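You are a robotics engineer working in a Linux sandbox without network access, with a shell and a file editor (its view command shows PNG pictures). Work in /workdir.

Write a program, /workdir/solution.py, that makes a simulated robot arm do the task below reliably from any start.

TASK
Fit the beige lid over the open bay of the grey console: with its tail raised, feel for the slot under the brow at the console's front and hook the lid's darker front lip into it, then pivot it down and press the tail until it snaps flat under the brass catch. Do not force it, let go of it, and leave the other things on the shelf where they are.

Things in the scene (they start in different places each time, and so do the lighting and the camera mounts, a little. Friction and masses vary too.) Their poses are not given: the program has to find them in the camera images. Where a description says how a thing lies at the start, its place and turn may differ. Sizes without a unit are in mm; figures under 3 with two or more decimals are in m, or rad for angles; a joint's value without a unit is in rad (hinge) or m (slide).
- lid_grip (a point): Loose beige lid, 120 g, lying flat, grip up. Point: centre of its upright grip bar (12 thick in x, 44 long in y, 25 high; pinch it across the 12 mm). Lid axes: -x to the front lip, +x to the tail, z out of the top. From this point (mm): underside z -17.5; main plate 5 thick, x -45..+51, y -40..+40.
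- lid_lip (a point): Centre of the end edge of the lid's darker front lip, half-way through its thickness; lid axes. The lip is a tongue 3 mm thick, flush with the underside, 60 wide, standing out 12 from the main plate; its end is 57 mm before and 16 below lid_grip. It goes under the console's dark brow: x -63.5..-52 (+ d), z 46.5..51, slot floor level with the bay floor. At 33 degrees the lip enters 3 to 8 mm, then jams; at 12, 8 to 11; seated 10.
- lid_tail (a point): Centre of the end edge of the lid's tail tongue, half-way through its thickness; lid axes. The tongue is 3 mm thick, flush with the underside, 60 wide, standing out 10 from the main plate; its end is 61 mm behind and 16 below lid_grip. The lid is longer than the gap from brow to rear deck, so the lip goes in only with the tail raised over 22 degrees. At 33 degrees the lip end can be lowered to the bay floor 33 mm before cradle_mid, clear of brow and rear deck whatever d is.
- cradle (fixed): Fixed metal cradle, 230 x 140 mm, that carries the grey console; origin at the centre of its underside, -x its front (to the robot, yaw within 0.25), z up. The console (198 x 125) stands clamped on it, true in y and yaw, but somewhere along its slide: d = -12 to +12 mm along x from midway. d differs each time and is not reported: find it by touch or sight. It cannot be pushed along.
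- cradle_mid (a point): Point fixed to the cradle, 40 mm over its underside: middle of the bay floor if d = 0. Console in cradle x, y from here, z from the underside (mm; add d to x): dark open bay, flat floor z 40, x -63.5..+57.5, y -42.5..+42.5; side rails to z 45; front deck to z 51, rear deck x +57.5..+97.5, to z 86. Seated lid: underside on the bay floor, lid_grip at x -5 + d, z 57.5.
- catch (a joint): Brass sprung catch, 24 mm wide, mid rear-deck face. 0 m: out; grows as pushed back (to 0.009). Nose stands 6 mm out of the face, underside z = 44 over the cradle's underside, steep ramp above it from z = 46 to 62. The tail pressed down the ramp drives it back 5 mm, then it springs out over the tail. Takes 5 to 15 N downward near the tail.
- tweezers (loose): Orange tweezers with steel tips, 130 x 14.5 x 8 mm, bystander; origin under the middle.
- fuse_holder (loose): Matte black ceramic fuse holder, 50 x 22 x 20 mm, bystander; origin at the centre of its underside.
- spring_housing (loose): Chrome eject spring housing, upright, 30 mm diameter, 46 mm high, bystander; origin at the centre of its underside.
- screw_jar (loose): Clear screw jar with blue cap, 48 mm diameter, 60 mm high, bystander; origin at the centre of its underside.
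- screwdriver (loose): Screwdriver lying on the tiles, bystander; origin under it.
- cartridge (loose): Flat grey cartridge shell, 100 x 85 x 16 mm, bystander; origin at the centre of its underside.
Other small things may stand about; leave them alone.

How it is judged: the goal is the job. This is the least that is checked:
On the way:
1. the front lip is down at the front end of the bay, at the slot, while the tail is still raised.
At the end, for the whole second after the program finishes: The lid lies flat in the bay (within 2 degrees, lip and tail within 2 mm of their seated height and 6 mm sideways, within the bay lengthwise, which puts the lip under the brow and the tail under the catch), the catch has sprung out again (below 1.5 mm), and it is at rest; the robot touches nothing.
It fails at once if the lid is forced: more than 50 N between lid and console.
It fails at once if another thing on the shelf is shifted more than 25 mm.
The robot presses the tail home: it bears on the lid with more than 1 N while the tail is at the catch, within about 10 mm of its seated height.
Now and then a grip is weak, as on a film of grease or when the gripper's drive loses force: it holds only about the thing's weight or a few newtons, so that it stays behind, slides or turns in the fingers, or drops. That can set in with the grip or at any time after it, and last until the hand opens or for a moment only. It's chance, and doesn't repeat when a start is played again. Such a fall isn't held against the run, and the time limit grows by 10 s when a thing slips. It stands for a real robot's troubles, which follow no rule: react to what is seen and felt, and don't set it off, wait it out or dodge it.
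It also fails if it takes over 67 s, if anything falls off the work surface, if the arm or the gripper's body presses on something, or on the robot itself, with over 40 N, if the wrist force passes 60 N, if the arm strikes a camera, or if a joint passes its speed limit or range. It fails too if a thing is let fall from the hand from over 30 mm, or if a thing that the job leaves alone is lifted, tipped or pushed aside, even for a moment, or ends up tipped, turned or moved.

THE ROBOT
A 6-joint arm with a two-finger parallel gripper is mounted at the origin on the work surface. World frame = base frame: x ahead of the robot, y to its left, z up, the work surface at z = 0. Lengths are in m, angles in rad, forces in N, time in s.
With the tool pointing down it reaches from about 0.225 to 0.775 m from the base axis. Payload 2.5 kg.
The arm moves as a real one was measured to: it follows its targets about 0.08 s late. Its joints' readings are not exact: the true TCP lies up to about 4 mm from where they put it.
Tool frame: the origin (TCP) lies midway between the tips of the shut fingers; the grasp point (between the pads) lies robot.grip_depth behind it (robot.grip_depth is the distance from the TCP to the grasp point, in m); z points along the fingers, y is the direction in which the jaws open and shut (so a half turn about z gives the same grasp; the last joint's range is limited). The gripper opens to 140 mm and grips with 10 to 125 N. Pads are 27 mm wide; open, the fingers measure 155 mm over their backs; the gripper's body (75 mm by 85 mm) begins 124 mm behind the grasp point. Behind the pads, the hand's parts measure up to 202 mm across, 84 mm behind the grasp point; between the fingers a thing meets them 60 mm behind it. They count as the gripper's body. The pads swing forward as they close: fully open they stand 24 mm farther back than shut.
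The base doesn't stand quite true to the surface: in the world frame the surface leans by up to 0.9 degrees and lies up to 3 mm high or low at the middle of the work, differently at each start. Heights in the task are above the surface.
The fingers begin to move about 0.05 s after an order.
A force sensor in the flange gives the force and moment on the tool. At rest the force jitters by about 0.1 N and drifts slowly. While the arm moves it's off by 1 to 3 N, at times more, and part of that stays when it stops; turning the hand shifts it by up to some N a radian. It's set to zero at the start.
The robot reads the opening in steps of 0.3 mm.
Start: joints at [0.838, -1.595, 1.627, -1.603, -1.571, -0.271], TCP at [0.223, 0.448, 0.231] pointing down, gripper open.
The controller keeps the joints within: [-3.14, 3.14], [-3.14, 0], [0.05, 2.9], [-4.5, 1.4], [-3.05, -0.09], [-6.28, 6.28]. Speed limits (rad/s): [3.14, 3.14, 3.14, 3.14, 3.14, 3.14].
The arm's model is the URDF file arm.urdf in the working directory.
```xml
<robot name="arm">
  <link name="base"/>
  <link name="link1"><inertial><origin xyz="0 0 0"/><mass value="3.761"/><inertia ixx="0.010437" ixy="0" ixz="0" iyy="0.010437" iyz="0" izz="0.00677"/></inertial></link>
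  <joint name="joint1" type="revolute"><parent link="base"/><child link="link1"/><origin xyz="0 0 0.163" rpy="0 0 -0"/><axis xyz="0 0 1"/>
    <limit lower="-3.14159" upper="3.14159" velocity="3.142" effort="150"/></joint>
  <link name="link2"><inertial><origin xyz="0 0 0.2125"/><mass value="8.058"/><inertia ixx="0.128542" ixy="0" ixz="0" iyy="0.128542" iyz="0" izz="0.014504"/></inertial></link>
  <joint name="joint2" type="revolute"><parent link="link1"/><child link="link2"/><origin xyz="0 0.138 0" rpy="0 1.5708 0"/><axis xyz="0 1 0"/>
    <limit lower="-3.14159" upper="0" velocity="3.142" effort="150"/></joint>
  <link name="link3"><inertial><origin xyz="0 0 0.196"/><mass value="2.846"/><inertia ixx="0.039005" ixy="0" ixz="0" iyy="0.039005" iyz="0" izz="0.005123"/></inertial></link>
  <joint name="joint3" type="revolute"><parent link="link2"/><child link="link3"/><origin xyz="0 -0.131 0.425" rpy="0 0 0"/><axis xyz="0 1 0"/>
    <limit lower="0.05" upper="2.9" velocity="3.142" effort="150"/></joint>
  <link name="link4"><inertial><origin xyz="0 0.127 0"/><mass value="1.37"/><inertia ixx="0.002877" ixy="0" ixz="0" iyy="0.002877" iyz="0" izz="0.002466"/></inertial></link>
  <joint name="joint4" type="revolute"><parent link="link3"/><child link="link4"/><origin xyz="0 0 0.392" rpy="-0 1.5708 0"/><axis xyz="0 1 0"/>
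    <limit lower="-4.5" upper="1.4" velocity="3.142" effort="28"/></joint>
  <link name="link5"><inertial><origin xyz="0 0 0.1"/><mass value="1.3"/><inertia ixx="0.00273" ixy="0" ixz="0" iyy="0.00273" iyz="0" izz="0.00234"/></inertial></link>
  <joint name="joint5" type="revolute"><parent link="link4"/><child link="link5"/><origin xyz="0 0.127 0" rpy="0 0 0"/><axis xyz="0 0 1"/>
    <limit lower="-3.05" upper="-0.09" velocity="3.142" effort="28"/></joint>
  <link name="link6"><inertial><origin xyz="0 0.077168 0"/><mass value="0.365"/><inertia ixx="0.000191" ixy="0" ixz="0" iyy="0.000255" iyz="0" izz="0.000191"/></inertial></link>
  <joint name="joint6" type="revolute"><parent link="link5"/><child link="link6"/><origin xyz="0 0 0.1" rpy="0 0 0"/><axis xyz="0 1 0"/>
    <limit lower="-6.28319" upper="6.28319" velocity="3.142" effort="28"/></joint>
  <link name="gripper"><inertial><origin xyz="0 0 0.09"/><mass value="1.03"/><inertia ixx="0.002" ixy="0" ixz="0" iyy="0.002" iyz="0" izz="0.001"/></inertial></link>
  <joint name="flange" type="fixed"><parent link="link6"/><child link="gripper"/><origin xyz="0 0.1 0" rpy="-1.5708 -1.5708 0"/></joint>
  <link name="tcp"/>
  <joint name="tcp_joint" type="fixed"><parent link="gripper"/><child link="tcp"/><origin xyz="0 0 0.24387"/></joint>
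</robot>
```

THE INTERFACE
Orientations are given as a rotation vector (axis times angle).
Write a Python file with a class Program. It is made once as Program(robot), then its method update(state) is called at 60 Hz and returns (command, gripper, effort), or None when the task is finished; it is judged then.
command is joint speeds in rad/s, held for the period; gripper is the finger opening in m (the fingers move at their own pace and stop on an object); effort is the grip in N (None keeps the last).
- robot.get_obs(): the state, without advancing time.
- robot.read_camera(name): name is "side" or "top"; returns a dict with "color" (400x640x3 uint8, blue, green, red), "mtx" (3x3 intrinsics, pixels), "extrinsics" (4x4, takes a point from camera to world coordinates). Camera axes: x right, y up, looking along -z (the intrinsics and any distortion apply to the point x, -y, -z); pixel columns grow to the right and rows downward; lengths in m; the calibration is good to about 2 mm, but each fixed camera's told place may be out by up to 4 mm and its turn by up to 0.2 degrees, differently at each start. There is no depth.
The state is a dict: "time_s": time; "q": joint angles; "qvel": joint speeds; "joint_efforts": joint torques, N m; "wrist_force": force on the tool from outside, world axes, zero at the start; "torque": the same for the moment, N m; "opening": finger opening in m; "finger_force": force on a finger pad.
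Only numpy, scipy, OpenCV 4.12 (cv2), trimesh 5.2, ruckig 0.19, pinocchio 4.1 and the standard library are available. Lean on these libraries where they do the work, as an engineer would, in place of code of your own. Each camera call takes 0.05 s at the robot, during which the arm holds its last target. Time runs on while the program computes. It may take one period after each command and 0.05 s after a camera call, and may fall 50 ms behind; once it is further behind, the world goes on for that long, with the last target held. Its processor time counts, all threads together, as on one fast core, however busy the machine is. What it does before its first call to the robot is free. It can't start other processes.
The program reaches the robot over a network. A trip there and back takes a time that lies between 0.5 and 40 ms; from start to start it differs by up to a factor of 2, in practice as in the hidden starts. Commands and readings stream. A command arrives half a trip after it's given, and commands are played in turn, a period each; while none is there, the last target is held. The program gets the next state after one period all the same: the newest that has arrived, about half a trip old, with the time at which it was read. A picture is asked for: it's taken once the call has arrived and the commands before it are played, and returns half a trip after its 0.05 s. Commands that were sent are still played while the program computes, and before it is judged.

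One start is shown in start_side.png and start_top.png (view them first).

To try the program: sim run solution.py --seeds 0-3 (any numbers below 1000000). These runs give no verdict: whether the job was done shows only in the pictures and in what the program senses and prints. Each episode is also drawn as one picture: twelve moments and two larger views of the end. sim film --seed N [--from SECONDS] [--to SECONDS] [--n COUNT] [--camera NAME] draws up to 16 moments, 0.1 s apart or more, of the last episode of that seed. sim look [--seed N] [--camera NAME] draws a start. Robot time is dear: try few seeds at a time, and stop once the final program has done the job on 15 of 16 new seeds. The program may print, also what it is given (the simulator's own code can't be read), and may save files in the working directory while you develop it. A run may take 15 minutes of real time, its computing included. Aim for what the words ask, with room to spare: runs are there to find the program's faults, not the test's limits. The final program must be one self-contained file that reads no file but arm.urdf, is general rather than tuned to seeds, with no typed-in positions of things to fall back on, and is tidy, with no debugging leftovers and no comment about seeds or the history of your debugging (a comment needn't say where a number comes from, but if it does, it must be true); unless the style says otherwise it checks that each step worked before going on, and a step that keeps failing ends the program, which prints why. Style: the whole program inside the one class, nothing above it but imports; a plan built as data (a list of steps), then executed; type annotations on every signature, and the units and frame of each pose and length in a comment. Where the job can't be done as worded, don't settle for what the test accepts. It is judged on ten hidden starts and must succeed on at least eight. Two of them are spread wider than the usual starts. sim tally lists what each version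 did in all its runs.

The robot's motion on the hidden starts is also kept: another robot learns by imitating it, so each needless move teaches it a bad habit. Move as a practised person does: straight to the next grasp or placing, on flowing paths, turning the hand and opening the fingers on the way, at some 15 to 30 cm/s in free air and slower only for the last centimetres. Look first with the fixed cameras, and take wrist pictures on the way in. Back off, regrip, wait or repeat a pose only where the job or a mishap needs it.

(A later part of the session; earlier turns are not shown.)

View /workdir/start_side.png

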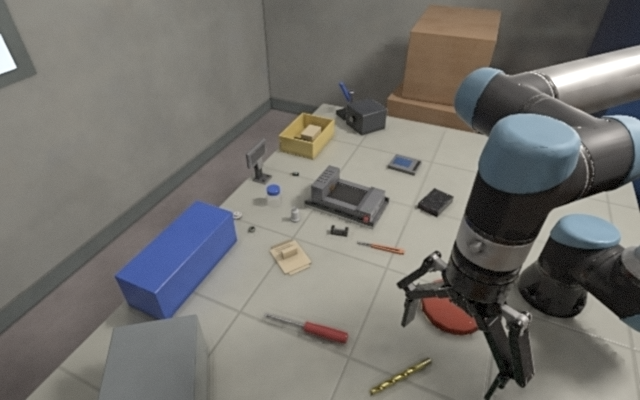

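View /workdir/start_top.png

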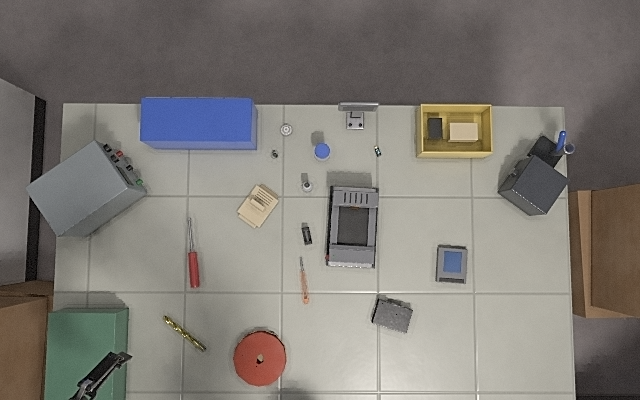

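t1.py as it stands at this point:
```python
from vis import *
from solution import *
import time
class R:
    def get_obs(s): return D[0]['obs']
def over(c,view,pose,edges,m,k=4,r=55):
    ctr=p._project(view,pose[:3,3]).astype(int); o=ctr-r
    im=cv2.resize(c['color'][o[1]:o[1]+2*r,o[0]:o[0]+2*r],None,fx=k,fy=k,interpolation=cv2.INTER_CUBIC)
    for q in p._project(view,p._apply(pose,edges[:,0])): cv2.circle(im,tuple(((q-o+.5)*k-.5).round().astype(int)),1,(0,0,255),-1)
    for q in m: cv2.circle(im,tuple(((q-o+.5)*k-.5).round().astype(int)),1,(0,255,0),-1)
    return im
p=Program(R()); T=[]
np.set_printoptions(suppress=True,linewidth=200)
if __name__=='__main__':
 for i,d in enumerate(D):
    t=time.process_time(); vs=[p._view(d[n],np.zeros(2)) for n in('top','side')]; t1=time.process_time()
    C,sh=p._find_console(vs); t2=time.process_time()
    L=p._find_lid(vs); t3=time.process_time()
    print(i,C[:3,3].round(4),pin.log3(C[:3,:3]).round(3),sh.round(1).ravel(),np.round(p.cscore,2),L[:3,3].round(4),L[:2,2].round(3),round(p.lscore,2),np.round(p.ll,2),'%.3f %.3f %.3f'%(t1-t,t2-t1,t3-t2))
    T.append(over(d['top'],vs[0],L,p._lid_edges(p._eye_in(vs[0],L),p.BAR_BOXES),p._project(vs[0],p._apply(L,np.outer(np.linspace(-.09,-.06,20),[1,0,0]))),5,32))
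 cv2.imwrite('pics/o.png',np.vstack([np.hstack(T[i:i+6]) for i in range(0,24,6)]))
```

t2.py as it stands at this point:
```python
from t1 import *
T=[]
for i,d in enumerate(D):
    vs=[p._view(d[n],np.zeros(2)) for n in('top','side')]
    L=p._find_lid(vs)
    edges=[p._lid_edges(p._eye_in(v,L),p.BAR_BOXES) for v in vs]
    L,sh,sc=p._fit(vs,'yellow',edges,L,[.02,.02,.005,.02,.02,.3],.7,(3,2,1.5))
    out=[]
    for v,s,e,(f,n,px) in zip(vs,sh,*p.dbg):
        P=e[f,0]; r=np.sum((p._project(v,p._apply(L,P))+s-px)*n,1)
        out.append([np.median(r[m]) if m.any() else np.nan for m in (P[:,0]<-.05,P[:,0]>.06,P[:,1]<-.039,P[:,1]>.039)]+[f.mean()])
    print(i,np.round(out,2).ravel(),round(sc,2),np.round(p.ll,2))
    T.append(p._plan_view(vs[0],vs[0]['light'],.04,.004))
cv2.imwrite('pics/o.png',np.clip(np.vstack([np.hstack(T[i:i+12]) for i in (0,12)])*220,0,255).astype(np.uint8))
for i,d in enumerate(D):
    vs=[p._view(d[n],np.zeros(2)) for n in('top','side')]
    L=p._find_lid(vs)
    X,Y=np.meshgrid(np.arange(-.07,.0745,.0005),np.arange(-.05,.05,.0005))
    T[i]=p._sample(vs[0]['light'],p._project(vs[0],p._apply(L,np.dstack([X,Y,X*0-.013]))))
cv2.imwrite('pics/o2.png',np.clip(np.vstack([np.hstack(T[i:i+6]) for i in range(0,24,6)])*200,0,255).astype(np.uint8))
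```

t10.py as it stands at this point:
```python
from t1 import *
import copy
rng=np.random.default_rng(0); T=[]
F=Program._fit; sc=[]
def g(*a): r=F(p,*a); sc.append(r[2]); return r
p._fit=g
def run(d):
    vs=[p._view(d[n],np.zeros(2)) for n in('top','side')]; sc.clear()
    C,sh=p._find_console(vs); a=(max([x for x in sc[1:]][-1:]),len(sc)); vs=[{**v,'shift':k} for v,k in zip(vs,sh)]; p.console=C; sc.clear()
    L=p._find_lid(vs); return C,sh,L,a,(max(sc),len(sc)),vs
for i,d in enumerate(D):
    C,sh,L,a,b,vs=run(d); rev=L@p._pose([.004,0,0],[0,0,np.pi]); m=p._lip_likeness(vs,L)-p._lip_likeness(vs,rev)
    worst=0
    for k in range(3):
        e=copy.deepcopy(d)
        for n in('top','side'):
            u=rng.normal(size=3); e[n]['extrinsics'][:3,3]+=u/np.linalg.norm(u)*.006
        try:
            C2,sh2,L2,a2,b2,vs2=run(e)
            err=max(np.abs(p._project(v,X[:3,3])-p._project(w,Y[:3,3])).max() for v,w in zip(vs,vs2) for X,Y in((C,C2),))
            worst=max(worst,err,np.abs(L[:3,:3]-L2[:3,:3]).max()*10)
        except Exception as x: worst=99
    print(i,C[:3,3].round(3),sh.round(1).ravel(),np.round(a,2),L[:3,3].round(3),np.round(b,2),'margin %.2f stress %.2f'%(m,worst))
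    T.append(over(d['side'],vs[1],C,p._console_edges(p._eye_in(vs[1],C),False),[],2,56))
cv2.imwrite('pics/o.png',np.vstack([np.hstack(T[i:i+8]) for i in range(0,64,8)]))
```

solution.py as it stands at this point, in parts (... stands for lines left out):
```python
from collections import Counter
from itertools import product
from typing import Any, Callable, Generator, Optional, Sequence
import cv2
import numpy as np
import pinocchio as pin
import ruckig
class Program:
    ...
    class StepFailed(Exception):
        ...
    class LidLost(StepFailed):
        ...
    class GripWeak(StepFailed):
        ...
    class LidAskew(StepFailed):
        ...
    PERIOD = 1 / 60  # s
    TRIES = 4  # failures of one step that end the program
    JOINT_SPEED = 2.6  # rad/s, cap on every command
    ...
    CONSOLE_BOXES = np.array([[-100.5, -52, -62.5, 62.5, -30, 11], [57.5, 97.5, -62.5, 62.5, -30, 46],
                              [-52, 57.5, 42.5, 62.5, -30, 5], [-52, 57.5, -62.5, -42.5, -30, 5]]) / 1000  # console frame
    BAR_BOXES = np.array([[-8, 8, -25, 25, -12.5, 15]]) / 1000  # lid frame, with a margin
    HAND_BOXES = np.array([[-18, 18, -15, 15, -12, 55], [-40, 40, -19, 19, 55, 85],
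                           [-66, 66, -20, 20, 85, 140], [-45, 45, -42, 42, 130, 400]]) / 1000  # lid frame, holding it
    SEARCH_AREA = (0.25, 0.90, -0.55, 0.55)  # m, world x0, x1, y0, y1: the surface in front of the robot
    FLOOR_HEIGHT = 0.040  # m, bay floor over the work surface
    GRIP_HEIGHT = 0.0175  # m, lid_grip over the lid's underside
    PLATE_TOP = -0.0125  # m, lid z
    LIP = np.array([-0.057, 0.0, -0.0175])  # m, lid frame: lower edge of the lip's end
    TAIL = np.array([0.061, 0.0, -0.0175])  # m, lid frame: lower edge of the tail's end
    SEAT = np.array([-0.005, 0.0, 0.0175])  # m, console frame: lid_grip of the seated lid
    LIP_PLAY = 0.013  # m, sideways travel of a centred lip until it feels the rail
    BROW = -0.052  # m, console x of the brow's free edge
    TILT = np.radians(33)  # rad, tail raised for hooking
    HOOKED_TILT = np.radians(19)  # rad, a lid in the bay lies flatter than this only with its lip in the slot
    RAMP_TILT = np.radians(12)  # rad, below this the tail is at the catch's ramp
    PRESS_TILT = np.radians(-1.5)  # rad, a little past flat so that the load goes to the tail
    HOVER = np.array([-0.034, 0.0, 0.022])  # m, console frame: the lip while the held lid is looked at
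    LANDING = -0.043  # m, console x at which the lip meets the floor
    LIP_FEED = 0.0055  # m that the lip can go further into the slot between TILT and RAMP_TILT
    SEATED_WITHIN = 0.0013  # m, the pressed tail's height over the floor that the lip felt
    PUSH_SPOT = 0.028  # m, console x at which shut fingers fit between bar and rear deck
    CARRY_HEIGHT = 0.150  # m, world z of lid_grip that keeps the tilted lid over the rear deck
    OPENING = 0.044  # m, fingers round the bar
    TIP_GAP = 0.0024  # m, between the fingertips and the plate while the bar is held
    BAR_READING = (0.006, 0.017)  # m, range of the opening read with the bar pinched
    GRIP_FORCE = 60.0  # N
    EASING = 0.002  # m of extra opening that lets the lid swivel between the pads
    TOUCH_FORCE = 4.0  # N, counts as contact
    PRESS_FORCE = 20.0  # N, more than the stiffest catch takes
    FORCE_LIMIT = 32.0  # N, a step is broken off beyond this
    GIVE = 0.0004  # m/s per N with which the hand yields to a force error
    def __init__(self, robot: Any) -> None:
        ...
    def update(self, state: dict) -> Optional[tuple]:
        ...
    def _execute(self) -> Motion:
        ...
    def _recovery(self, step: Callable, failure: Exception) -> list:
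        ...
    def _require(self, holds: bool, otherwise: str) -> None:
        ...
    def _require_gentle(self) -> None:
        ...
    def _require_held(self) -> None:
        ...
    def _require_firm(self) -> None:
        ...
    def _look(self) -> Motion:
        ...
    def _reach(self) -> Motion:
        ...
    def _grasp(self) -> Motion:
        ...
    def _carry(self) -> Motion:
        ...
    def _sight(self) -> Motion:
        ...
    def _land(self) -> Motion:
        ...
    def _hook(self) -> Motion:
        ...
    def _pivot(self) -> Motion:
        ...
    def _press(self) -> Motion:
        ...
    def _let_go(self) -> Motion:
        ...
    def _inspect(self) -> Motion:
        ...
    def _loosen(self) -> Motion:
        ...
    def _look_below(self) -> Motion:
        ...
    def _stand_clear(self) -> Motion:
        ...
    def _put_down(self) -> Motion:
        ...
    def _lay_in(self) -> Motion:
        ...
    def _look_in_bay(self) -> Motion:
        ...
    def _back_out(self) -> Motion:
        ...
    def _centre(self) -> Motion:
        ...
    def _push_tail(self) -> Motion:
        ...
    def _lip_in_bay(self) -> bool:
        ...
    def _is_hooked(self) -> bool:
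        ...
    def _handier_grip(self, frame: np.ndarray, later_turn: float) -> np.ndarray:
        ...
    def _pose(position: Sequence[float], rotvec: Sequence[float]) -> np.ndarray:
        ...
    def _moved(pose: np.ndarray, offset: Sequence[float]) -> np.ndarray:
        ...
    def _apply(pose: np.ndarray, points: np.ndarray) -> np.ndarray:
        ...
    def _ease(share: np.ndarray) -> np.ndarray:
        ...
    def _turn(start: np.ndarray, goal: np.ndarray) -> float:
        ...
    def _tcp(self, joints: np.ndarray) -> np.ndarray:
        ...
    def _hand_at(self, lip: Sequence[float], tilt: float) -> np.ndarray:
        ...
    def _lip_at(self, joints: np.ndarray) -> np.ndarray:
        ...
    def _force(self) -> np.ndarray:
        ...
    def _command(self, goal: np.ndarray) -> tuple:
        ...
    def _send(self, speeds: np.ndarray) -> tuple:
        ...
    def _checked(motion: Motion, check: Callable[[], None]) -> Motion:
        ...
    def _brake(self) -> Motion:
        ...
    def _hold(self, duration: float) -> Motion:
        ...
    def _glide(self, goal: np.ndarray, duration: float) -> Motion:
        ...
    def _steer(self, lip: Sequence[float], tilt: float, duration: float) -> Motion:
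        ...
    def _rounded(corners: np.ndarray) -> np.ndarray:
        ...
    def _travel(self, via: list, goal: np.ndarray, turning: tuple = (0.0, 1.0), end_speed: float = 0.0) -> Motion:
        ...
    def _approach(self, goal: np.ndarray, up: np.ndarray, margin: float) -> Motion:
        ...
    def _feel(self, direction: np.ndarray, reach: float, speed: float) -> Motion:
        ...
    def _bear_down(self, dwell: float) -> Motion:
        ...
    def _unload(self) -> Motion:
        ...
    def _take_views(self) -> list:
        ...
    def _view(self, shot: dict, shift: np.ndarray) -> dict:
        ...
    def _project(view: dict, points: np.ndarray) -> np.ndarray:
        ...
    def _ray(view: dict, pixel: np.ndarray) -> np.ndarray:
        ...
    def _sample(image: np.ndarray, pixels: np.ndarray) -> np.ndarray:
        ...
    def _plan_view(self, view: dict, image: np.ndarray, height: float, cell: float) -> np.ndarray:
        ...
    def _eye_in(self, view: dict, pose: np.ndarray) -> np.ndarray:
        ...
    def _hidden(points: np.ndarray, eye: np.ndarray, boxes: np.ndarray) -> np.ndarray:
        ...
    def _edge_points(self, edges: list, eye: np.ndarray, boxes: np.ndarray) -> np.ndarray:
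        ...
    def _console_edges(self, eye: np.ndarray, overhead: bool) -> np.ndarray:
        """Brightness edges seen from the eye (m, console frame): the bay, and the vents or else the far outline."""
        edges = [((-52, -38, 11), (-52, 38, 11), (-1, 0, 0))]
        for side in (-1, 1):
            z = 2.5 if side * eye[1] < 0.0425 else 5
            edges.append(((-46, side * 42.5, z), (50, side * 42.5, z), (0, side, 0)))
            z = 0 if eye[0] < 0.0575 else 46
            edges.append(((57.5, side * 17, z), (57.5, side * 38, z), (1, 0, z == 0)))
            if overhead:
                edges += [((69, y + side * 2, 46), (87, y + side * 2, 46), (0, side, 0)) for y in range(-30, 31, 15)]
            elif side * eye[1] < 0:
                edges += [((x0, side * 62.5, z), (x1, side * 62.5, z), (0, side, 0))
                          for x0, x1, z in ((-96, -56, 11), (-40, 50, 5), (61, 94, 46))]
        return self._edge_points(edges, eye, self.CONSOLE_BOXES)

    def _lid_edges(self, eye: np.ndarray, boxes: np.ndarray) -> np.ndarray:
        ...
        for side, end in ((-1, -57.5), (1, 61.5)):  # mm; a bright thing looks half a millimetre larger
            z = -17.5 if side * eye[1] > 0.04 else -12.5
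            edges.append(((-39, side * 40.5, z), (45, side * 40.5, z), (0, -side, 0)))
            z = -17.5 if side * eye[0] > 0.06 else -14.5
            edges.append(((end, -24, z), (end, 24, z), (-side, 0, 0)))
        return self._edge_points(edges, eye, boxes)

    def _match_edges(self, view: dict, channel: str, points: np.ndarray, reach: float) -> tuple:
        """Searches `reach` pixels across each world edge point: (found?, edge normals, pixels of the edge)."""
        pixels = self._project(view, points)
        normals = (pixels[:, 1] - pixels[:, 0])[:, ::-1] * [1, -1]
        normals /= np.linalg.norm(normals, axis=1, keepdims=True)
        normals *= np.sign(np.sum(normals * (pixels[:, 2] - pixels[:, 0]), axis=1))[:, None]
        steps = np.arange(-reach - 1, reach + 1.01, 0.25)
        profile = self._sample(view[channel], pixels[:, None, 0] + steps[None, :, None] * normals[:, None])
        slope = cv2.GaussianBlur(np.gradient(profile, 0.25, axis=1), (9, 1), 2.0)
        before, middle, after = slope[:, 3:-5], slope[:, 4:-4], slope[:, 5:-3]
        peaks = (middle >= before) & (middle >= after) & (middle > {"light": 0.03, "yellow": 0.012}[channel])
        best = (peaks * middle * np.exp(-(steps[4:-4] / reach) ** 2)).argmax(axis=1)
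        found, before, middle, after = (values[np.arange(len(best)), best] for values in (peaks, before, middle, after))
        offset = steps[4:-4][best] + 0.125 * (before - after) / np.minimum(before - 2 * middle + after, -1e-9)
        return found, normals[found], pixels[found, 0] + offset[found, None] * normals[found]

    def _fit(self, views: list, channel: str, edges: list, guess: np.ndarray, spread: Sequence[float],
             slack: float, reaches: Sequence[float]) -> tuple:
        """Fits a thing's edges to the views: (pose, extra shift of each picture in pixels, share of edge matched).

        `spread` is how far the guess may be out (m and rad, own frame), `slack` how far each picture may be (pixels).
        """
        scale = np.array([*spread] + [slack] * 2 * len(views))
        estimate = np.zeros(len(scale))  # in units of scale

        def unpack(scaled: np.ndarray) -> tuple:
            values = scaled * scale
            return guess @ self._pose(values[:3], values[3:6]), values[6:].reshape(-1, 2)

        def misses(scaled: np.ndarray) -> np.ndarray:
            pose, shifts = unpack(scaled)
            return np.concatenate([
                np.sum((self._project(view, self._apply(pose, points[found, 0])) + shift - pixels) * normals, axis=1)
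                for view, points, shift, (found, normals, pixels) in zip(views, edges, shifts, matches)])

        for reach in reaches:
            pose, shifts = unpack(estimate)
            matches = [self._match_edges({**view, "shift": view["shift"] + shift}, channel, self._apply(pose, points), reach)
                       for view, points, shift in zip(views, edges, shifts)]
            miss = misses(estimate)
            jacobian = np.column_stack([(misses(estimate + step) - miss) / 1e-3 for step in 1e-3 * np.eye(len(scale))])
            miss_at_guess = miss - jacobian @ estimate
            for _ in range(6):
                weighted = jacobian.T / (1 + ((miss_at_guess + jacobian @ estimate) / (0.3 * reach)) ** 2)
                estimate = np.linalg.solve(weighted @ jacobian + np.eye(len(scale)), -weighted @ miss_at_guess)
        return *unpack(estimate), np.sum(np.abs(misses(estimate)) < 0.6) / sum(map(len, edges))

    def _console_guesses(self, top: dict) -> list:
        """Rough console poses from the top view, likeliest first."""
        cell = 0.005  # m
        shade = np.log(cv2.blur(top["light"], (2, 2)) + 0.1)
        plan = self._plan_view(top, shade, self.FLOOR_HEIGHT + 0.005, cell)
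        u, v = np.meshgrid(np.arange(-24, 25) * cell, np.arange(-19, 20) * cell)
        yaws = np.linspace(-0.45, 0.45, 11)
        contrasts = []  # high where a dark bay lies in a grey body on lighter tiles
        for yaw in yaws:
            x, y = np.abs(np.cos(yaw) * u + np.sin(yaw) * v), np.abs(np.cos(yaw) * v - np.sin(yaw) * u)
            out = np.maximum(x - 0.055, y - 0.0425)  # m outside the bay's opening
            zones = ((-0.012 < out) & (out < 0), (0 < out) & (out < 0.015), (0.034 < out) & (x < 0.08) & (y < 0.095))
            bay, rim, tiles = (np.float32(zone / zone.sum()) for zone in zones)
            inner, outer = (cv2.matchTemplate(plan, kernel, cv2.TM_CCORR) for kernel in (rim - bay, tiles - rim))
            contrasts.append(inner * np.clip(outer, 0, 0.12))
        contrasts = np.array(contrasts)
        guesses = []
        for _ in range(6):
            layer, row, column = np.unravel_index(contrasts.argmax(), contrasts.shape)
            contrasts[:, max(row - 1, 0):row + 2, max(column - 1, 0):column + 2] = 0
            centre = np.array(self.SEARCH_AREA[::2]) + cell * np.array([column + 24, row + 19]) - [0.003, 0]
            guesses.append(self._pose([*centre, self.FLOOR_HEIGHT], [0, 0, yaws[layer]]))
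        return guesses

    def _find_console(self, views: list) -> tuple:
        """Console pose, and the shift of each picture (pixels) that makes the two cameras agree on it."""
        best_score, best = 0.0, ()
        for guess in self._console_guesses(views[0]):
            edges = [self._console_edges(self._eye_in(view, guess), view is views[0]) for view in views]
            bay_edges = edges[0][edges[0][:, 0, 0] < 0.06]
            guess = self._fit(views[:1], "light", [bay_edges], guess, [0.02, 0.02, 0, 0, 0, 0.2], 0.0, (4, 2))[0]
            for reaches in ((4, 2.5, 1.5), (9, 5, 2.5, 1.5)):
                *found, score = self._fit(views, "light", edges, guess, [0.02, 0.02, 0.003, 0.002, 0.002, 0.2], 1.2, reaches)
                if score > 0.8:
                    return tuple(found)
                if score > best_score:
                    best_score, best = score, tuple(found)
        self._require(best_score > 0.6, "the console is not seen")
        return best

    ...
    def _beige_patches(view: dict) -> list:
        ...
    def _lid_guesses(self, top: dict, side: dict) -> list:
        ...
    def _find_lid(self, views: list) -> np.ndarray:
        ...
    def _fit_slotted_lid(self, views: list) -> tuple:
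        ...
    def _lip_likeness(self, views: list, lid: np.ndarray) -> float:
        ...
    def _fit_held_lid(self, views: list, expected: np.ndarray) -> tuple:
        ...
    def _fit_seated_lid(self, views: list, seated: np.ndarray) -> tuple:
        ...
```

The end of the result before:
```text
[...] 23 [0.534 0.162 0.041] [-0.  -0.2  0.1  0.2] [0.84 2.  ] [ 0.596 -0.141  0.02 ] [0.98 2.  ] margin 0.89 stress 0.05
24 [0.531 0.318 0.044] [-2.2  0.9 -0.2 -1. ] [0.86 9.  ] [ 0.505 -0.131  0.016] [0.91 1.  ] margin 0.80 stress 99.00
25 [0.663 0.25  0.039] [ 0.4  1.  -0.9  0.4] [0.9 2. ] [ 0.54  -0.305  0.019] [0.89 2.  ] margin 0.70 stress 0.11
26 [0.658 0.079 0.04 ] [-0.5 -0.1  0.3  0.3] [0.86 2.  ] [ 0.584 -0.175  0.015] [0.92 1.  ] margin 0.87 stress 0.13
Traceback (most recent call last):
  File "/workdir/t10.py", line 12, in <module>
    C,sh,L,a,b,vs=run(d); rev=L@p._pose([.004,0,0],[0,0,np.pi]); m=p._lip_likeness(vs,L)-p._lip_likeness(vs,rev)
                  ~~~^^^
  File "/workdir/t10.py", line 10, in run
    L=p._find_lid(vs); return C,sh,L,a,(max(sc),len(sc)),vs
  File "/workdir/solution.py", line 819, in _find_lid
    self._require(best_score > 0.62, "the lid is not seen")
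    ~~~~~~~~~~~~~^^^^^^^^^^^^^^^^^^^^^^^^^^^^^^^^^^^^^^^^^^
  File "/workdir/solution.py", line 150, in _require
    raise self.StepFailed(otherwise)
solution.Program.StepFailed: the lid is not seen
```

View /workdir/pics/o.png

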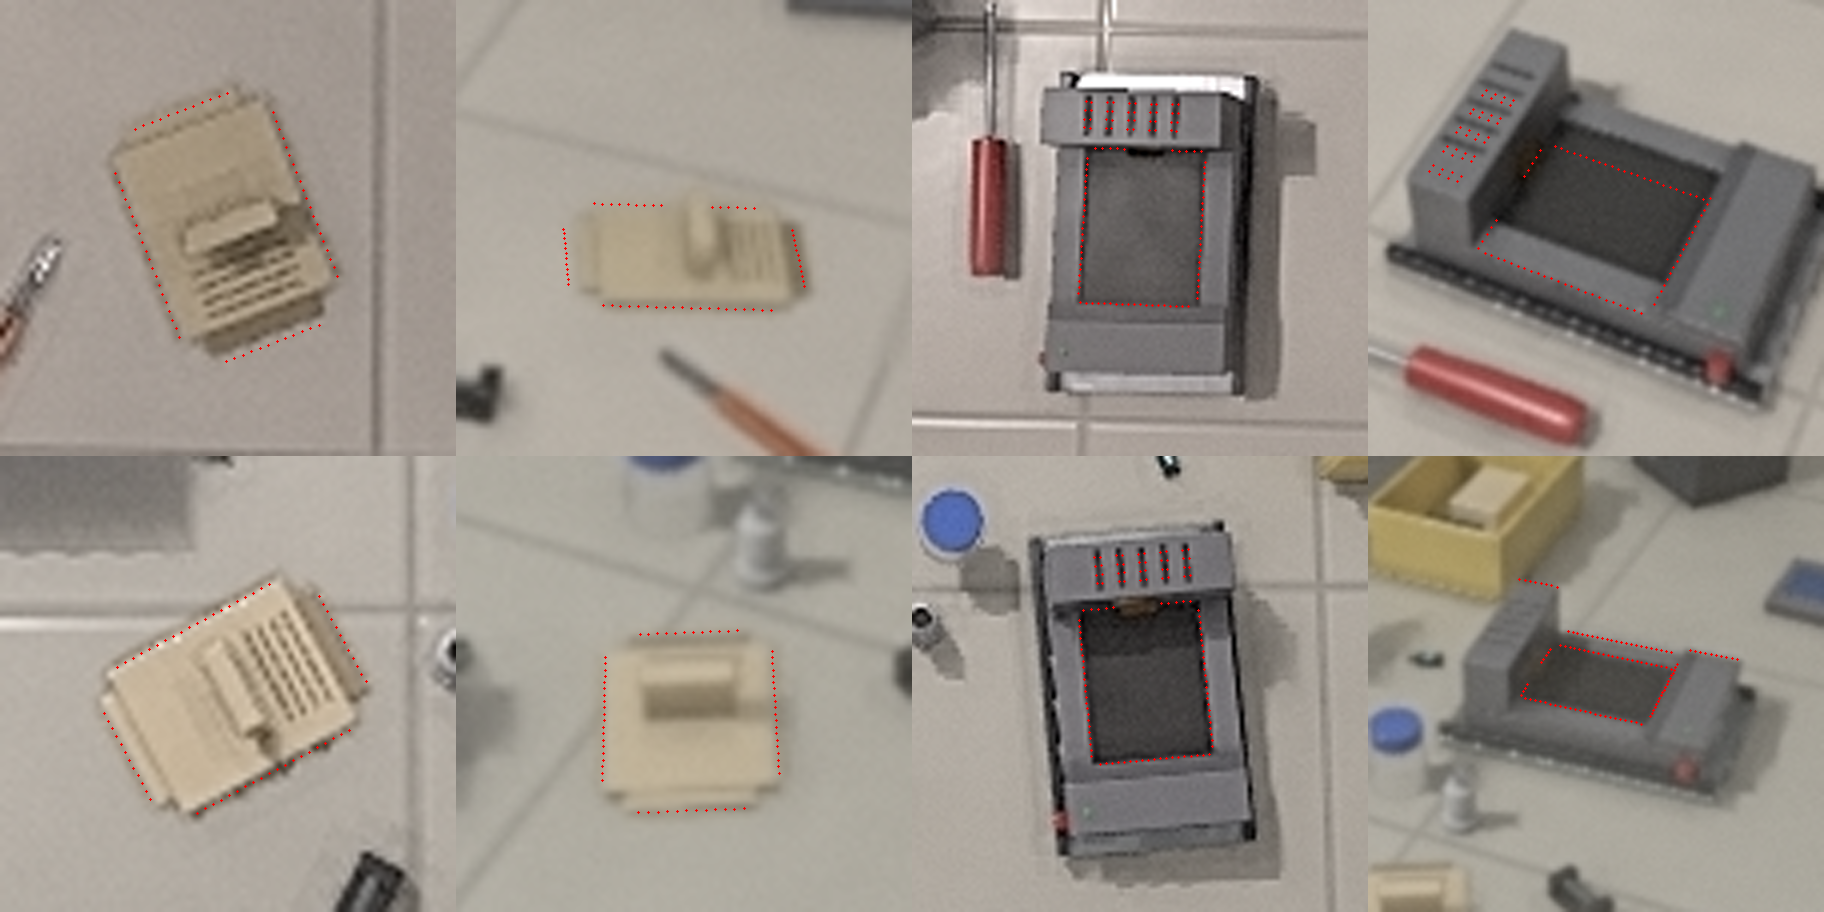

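```bash
cd /workdir; wc -l solution.py; grep -n "    def " solution.py | awk '{print $3}' | cut -d'(' -f1 | sort | uniq -d; python3 - <<'E'
s=open('solution.py').read()
def between(a,b,new):
    global s
    i=s.index(a); j=s.index(b,i) if b else len(s); s=s[:i]+new+s[j:]
def rep(a,b):
    global s
    assert a in s,a
    s=s.replace(a,b)
between("    def _match_edges","        steps = np.arange(-reach",'''    def _edge_pixels(self, view: dict, points: np.ndarray) -> tuple:
        """(pixels, unit normals towards the brighter side) of edge points given in the world (m)."""
        pixels = self._project(view, points)
        normals = (pixels[:, 1] - pixels[:, 0])[:, ::-1] * [1, -1]
        normals /= np.linalg.norm(normals, axis=1, keepdims=True)
        return pixels[:, 0], normals * np.sign(np.sum(normals * (pixels[:, 2] - pixels[:, 0]), axis=1))[:, None]

    def _best_shift(self, view: dict, channel: str, points: np.ndarray) -> np.ndarray:
        """The shift (pixels) that lays a whole set of world edge points on the picture's edges best."""
        pixels, normals = self._edge_pixels(view, points)
        shifts = np.array(list(product(np.arange(-7.5, 7.6, 0.75), repeat=2)))
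        bright, dark = (self._sample(view[channel], shifts[:, None] + pixels + side * normals) for side in (0.8, -0.8))
        return shifts[np.sqrt(np.maximum(bright - dark, 0)).sum(axis=1).argmax()]

    def _match_edges(self, view: dict, channel: str, points: np.ndarray, shift: np.ndarray, reach: float) -> tuple:
        """Searches `reach` pixels across each shifted world edge point: (found?, edge normals, pixels of the edge)."""
        pixels, normals = self._edge_pixels(view, points)
        pixels = pixels + shift
''')
rep("pixels[:, None, 0] + steps","pixels[:, None] + steps")
rep("pixels[found, 0] + offset","pixels[found] + offset")
rep("slack: float, reaches: Sequence[float]) -> tuple:","slack: float, reaches: Sequence[float], search: bool = False) -> tuple:")
rep('''each picture may be (pixels).
''','''each picture may be (pixels).
        There is one round for each of the `reaches` (pixels); with `search`, the first starts from the best shift.
''')
between("        for reach in reaches:\n            pose, shifts = unpack","            miss = misses(estimate)",'''        for number, reach in enumerate(reaches):
            pose, shifts = unpack(estimate)
            placed = [self._apply(pose, points) for points in edges]
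            if search and number == 0:
                shifts = [self._best_shift(view, channel, points) for view, points in zip(views, placed)]
            matches = [self._match_edges(view, channel, points, shift, reach)
                       for view, points, shift in zip(views, placed, shifts)]
''')
between("            for _ in range(6):\n                weighted","        return *unpack",'''            for outlier in (30.0, 3.0, 1.0, 0.3, 0.3, 0.3):  # share of the reach at which a miss counts half
                weighted = jacobian.T / (1 + ((miss_at_guess + jacobian @ estimate) / (outlier * reach)) ** 2)
                estimate = np.linalg.solve(weighted @ jacobian + np.eye(len(scale)), -weighted @ miss_at_guess)
''')
between("            bay_edges = edges[0]","        self._require(best_score > 0.6,",'''            guess = self._fit(views[:1], "light", edges[:1], guess, [0.02, 0.02, 0, 0, 0, 0.2], 0.0, (2.5, 2), True)[0]
            spread = [0.02, 0.02, 0.003, 0.002, 0.002, 0.2]
            pose, shifts, score = self._fit(views, "light", edges, guess, spread, 1.2, (2, 1.5, 1.5), True)
            if score > best_score:
                best_score, best = score, (pose, shifts)
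            if score > 0.8:
                break
''')
rep("edges = [((-52, -38, 11), (-52, 38, 11), (-1, 0, 0))]","edges = [((x, -38, 11), (x, 38, 11), (-1, 0, 0)) for x in (-52, -63.5)]")
open('solution.py','w').write(s)
E
sed -i 's/    C,sh,L,a,b,vs=run(d); rev/    try: C,sh,L,a,b,vs=run(d)\n    except Exception as x: print(i,repr(x),np.round(sc,2)); T.append(T[0]*0); continue\n    rev/' t10.py; python3 t10.py
python3 - <<'E'
import sys; sys.path.insert(0,'/workdir')
from t1 import *
d=D[27]; vs=[p._view(d[n],np.zeros(2)) for n in('top','side')]
cv2.imwrite('pics/o2.png',np.vstack([np.hstack([d[n]['color'],cv2.cvtColor(np.clip(v['yellow']*800+40,0,255).astype(np.uint8),8)]) for n,v in zip(('top','side'),vs)]))
E
```

View /workdir/pics/o2.png

```text
862 solution.py
0 [ 0.637 -0.251  0.04 ] [-0.3 -0.5  0.4  1.1] [0.95 2.  ] [0.591 0.221 0.021] [0.95 1.  ] margin 0.68 stress 0.11
1 [0.642 0.136 0.041] [-0.6  0.7 -0.4 -0.6] [0.86 2.  ] [ 0.674 -0.136  0.017] [0.91 2.  ] margin 0.91 stress 0.09
2 [ 0.587 -0.279  0.038] [ 0.   0.4 -0.6  1.1] [0.91 2.  ] [0.614 0.221 0.02 ] [0.97 1.  ] margin 0.69 stress 0.05
3 [ 0.526 -0.22   0.039] [ 0.  -0.1  0.   0.8] [0.93 2.  ] [0.665 0.172 0.018] [0.99 1.  ] margin 0.87 stress 0.10
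4 [0.511 0.145 0.04 ] [-0.5  0.1 -0.2  0.7] [0.96 2.  ] [ 0.663 -0.188  0.014] [0.95 1.  ] margin 0.87 stress 0.21
5 [0.578 0.182 0.041] [-1.  -0.1  0.4 -0.2] [0.87 2.  ] [ 0.673 -0.129  0.017] [1. 2.] margin 0.65 stress 0.08
6 [ 0.685 -0.134  0.039] [-0.1  0.2 -0.4  0.6] [0.93 2.  ] [0.567 0.248 0.019] [0.96 2.  ] margin 0.78 stress 0.13
7 [0.512 0.143 0.041] [-0.3  0.5 -0.3 -0.2] [0.85 2.  ] [ 0.551 -0.115  0.018] [0.97 1.  ] margin 0.77 stress 0.04
8 [0.564 0.188 0.041] [-0.4 -0.1  0.2  0.1] [0.86 2.  ] [ 0.632 -0.047  0.018] [0.99 2.  ] margin 0.61 stress 0.07
9 [0.535 0.328 0.038] [ 0.5 -0.8  0.4  1.5] [0.89 4.  ] [ 0.595 -0.178  0.016] [0.98 1.  ] margin 0.72 stress 0.14
10 [ 0.548 -0.095  0.04 ] [ 0.1  1.3 -1.4  0.1] [0.9 2. ] [0.512 0.092 0.017] [0.95 2.  ] margin 0.78 stress 0.11
11 [0.536 0.243 0.04 ] [ 0.1 -0.4  0.1  0.7] [0.85 2.  ] [ 0.616 -0.229  0.015] [0.93 2.  ] margin 0.70 stress 0.07
12 [0.62  0.218 0.04 ] [-0.3  0.2 -0.1 -0.1] [0.84 2.  ] [ 0.532 -0.243  0.021] [0.84 2.  ] margin 0.47 stress 0.16
13 [0.593 0.149 0.041] [-1.2 -1.   1.1 -0.1] [0.86 2.  ] [ 0.619 -0.264  0.016] [0.97 2.  ] margin 0.75 stress 0.12
14 [0.548 0.254 0.041] [ 0.1  0.5 -0.5 -0.1] [0.84 2.  ] [ 0.537 -0.127  0.02 ] [0.98 1.  ] margin 0.79 stress 0.17
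15 [ 0.512 -0.141  0.039] [ 0.2 -0.5  0.2  1.2] [0.87 2.  ] [0.555 0.192 0.019] [0.98 1.  ] margin 0.67 stress 0.10
16 [ 0.649 -0.172  0.041] [-0.1  1.  -1.  -0.6] [0.85 2.  ] [0.584 0.187 0.017] [0.97 1.  ] margin 0.75 stress 0.07
17 [ 0.535 -0.253  0.041] [-0.8  0.8 -0.6 -0.7] [0.87 2.  ] [0.619 0.202 0.023] [0.93 2.  ] margin 0.74 stress 0.13
18 [0.585 0.253 0.039] [-0.1 -0.  -0.   0.6] [0.98 2.  ] [ 0.496 -0.291  0.015] [0.93 2.  ] margin 0.73 stress 0.07
19 [ 0.601 -0.16   0.039] [-0.1 -0.  -0.   0.6] [ 0.77 12.  ] [0.523 0.296 0.018] [0.98 2.  ] margin 0.77 stress 0.08
20 [0.465 0.148 0.039] [ 0.2  0.8 -0.6  0.1] [0.89 2.  ] [ 0.587 -0.271  0.02 ] [0.97 1.  ] margin 0.55 stress 0.12
21 [0.613 0.269 0.041] [-0.8 -1.5  1.3  0.4] [0.89 2.  ] [ 0.56  -0.302  0.02 ] [0.98 2.  ] margin 0.63 stress 0.13
22 [ 0.634 -0.164  0.04 ] [ 0.1 -0.  -0.1  0.5] [0.9 2. ] [0.669 0.104 0.016] [0.97 1.  ] margin 0.83 stress 0.07
23 [0.533 0.163 0.041] [ 0.1 -0.3  0.1  0.2] [0.86 2.  ] [ 0.596 -0.141  0.02 ] [0.99 2.  ] margin 0.91 stress 0.06
24 [0.53  0.317 0.044] [-2.3  1.  -0.3 -1. ] [0.89 4.  ] [ 0.505 -0.132  0.016] [0.93 1.  ] margin 0.87 stress 11.29
25 [0.663 0.25  0.039] [ 0.4  0.9 -0.9  0.4] [0.9 2. ] [ 0.54  -0.305  0.019] [0.88 2.  ] margin 0.69 stress 0.13
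26 [0.657 0.079 0.04 ] [-0.5 -0.2  0.4  0.3] [0.89 2.  ] [ 0.584 -0.175  0.016] [0.95 1.  ] margin 0.86 stress 0.14
27 StepFailed('the lid is not seen') [0.05 0.06 0.02 0.01 0.07 0.07 0.06 0.05 0.08 0.04 0.01 0.02 0.02 0.03 0.01 0.01 0.02 0.02 0.02]
28 [ 0.648 -0.149  0.041] [-0.2  0.2 -0.2 -0.3] [0.82 2.  ] [0.62  0.135 0.019] [0.93 1.  ] margin 0.58 stress 0.08
29 [ 0.611 -0.157  0.041] [-0.   0.3 -0.3 -0.3] [0.81 2.  ] [0.545 0.259 0.014] [0.96 2.  ] margin 0.68 stress 0.07
30 [ 0.638 -0.181  0.04 ] [ 0.  -0.5  0.5  0.3] [0.92 2.  ] [0.591 0.124 0.014] [0.98 2.  ] margin 0.83 stress 0.10
31 [ 0.522 -0.118  0.04 ] [-0.5 -1.4  1.5  0.4] [0.9 2. ] [0.491 0.135 0.018] [0.97 1.  ] margin 0.70 stress 0.06
32 [0.546 0.321 0.035] [ 4.3  2.  -2.7  2. ] [ 0.38 12.  ] [ 0.646 -0.121  0.042] [ 0.68 77.  ] margin 0.66 stress 99.00
33 [ 0.529 -0.214  0.039] [ 0.4 -0.5  0.3  1.3] [0.87 2.  ] [0.501 0.242 0.015] [0.96 1.  ] margin 0.57 stress 0.10
34 [0.626 0.263 0.039] [-0.1 -0.1  0.   0.6] [0.92 2.  ] [ 0.634 -0.125  0.017] [0.97 1.  ] margin 0.81 stress 0.06
35 [ 0.499 -0.175  0.04 ] [ 0.1 -0.3  0.2  1.1] [0.95 2.  ] [0.449 0.137 0.02 ] [0.94 1.  ] margin 0.58 stress 0.05
36 [0.537 0.211 0.042] [-0.1  0.6 -0.5 -0.3] [0.83 2.  ] [ 0.544 -0.278  0.021] [1. 1.] margin 0.65 stress 0.06
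37 [ 0.535 -0.154  0.041] [-0.2 -0.6  0.7  0.1] [0.87 2.  ] [0.564 0.186 0.015] [0.99 2.  ] margin 0.77 stress 0.07
38 [ 0.575 -0.11   0.04 ] [ 0.   0.2 -0.1 -0.3] [0.94 2.  ] [0.473 0.315 0.012] [0.97 1.  ] margin 0.68 stress 0.11
39 [ 0.501 -0.281  0.04 ] [ 0.1  0.2 -0.4  0.7] [0.82 2.  ] [0.518 0.226 0.021] [0.88 2.  ] margin 0.60 stress 0.09
40 [0.559 0.149 0.041] [ 0.1  0.9 -0.8  0. ] [0.98 2.  ] [ 0.523 -0.157  0.019] [0.98 2.  ] margin 0.78 stress 0.13
41 [ 0.549 -0.084  0.044] [-0.6  0.9 -0.6 -1.9] [0.85 2.  ] [0.518 0.277 0.016] [0.99 1.  ] margin 0.75 stress 0.12
42 [0.508 0.279 0.042] [-0.6  0.6 -0.4 -0.2] [0.82 2.  ] [ 0.658 -0.22   0.015] [0.84 1.  ] margin 0.61 stress 0.14
43 [ 0.626 -0.326  0.042] [-0.6 -0.3  0.7 -0.7] [0.9 2. ] [0.472 0.235 0.018] [0.95 1.  ] margin 0.76 stress 0.14
44 [ 0.516 -0.166  0.04 ] [-0.2 -0.5  0.7 -0.4] [0.96 2.  ] [0.566 0.223 0.013] [0.94 2.  ] margin 0.75 stress 0.10
45 [0.586 0.261 0.039] [ 0.8 -0.4 -0.1  0.9] [0.92 2.  ] [ 0.531 -0.286  0.019] [0.98 1.  ] margin 0.81 stress 0.08
46 [0.563 0.117 0.039] [ 0.9  0.2 -0.4  0.6] [0.82 2.  ] [ 0.636 -0.235  0.02 ] [0.95 2.  ] margin 0.86 stress 0.06
47 [ 0.513 -0.284  0.041] [-0.5 -0.8  1.   0.2] [0.88 2.  ] [0.462 0.21  0.016] [0.98 1.  ] margin 0.76 stress 0.13
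48 [ 0.501 -0.228  0.04 ] [ 0.  -0.1  0.1  0.5] [0.93 2.  ] [0.645 0.225 0.011] [0.98 1.  ] margin 0.82 stress 0.07
49 [ 0.604 -0.205  0.04 ] [ 0.1 -0.3  0.1  0.7] [0.87 2.  ] [0.605 0.268 0.019] [0.97 2.  ] margin 0.75 stress 0.08
50 [0.531 0.331 0.042] [-0.8 -0.1  0.2 -0.1] [0.86 2.  ] [ 0.562 -0.146  0.014] [0.88 1.  ] margin 0.72 stress 0.09
51 [0.531 0.333 0.04 ] [-0.5 -0.8  0.6  0.5] [0.97 2.  ] [ 0.637 -0.157  0.02 ] [0.98 2.  ] margin 0.62 stress 0.10
52 [ 0.597 -0.159  0.04 ] [-0.1  0.5 -0.4  0.2] [ 0.21 12.  ] [0.574 0.297 0.017] [0.98 2.  ] margin 0.86 stress 0.13
53 [ 0.551 -0.113  0.042] [-0.3 -0.1  0.3 -0.7] [0.82 2.  ] [0.508 0.11  0.018] [ 0.67 41.  ] margin 0.69 stress 0.08
54 [ 0.606 -0.236  0.039] [ 0.1 -0.5  0.4  1.2] [0.97 2.  ] [0.523 0.162 0.018] [0.97 1.  ] margin 0.78 stress 0.05
55 [0.535 0.209 0.041] [-0.1  1.6 -1.2 -0.3] [0.92 2.  ] [ 0.672 -0.083  0.018] [0.98 2.  ] margin 0.96 stress 0.10
56 [ 0.542 -0.158  0.041] [-0.1 -0.4  0.3  0.4] [0.96 2.  ] [0.602 0.214 0.015] [0.94 1.  ] margin 0.88 stress 0.07
57 [0.614 0.075 0.042] [-0.9  0.2  0.2 -0.8] [0.93 2.  ] [ 0.632 -0.236  0.017] [0.93 3.  ] margin 0.91 stress 0.08
58 [ 0.584 -0.094  0.038] [ 0.1  0.4 -0.6  1.1] [0.9 2. ] [0.573 0.172 0.017] [0.97 1.  ] margin 0.74 stress 0.06
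59 [0.496 0.19  0.04 ] [ 0.5 -0.7  0.4  0.7] [0.95 2.  ] [ 0.552 -0.237  0.021] [0.98 2.  ] margin 0.80 stress 0.15
60 [0.566 0.299 0.039] [-0.2 -0.9  0.7  1.1] [0.86 2.  ] [ 0.486 -0.324  0.015] [0.95 1.  ] margin 0.54 stress 0.09
61 [ 0.695 -0.151  0.04 ] [-0.6 -0.8  1.1  0.4] [0.98 2.  ] [0.626 0.257 0.017] [0.94 2.  ] margin 0.75 stress 0.04
62 [ 0.574 -0.11   0.041] [ 0.4  0.6 -0.7  0. ] [0.91 2.  ] [0.611 0.153 0.015] [0.98 2.  ] margin 0.83 stress 0.05
63 [ 0.708 -0.06   0.039] [ 0.3  0.4 -0.5  0.8] [0.95 2.  ] [0.557 0.16  0.017] [0.97 1.  ] margin 0.72 stress 0.12
```

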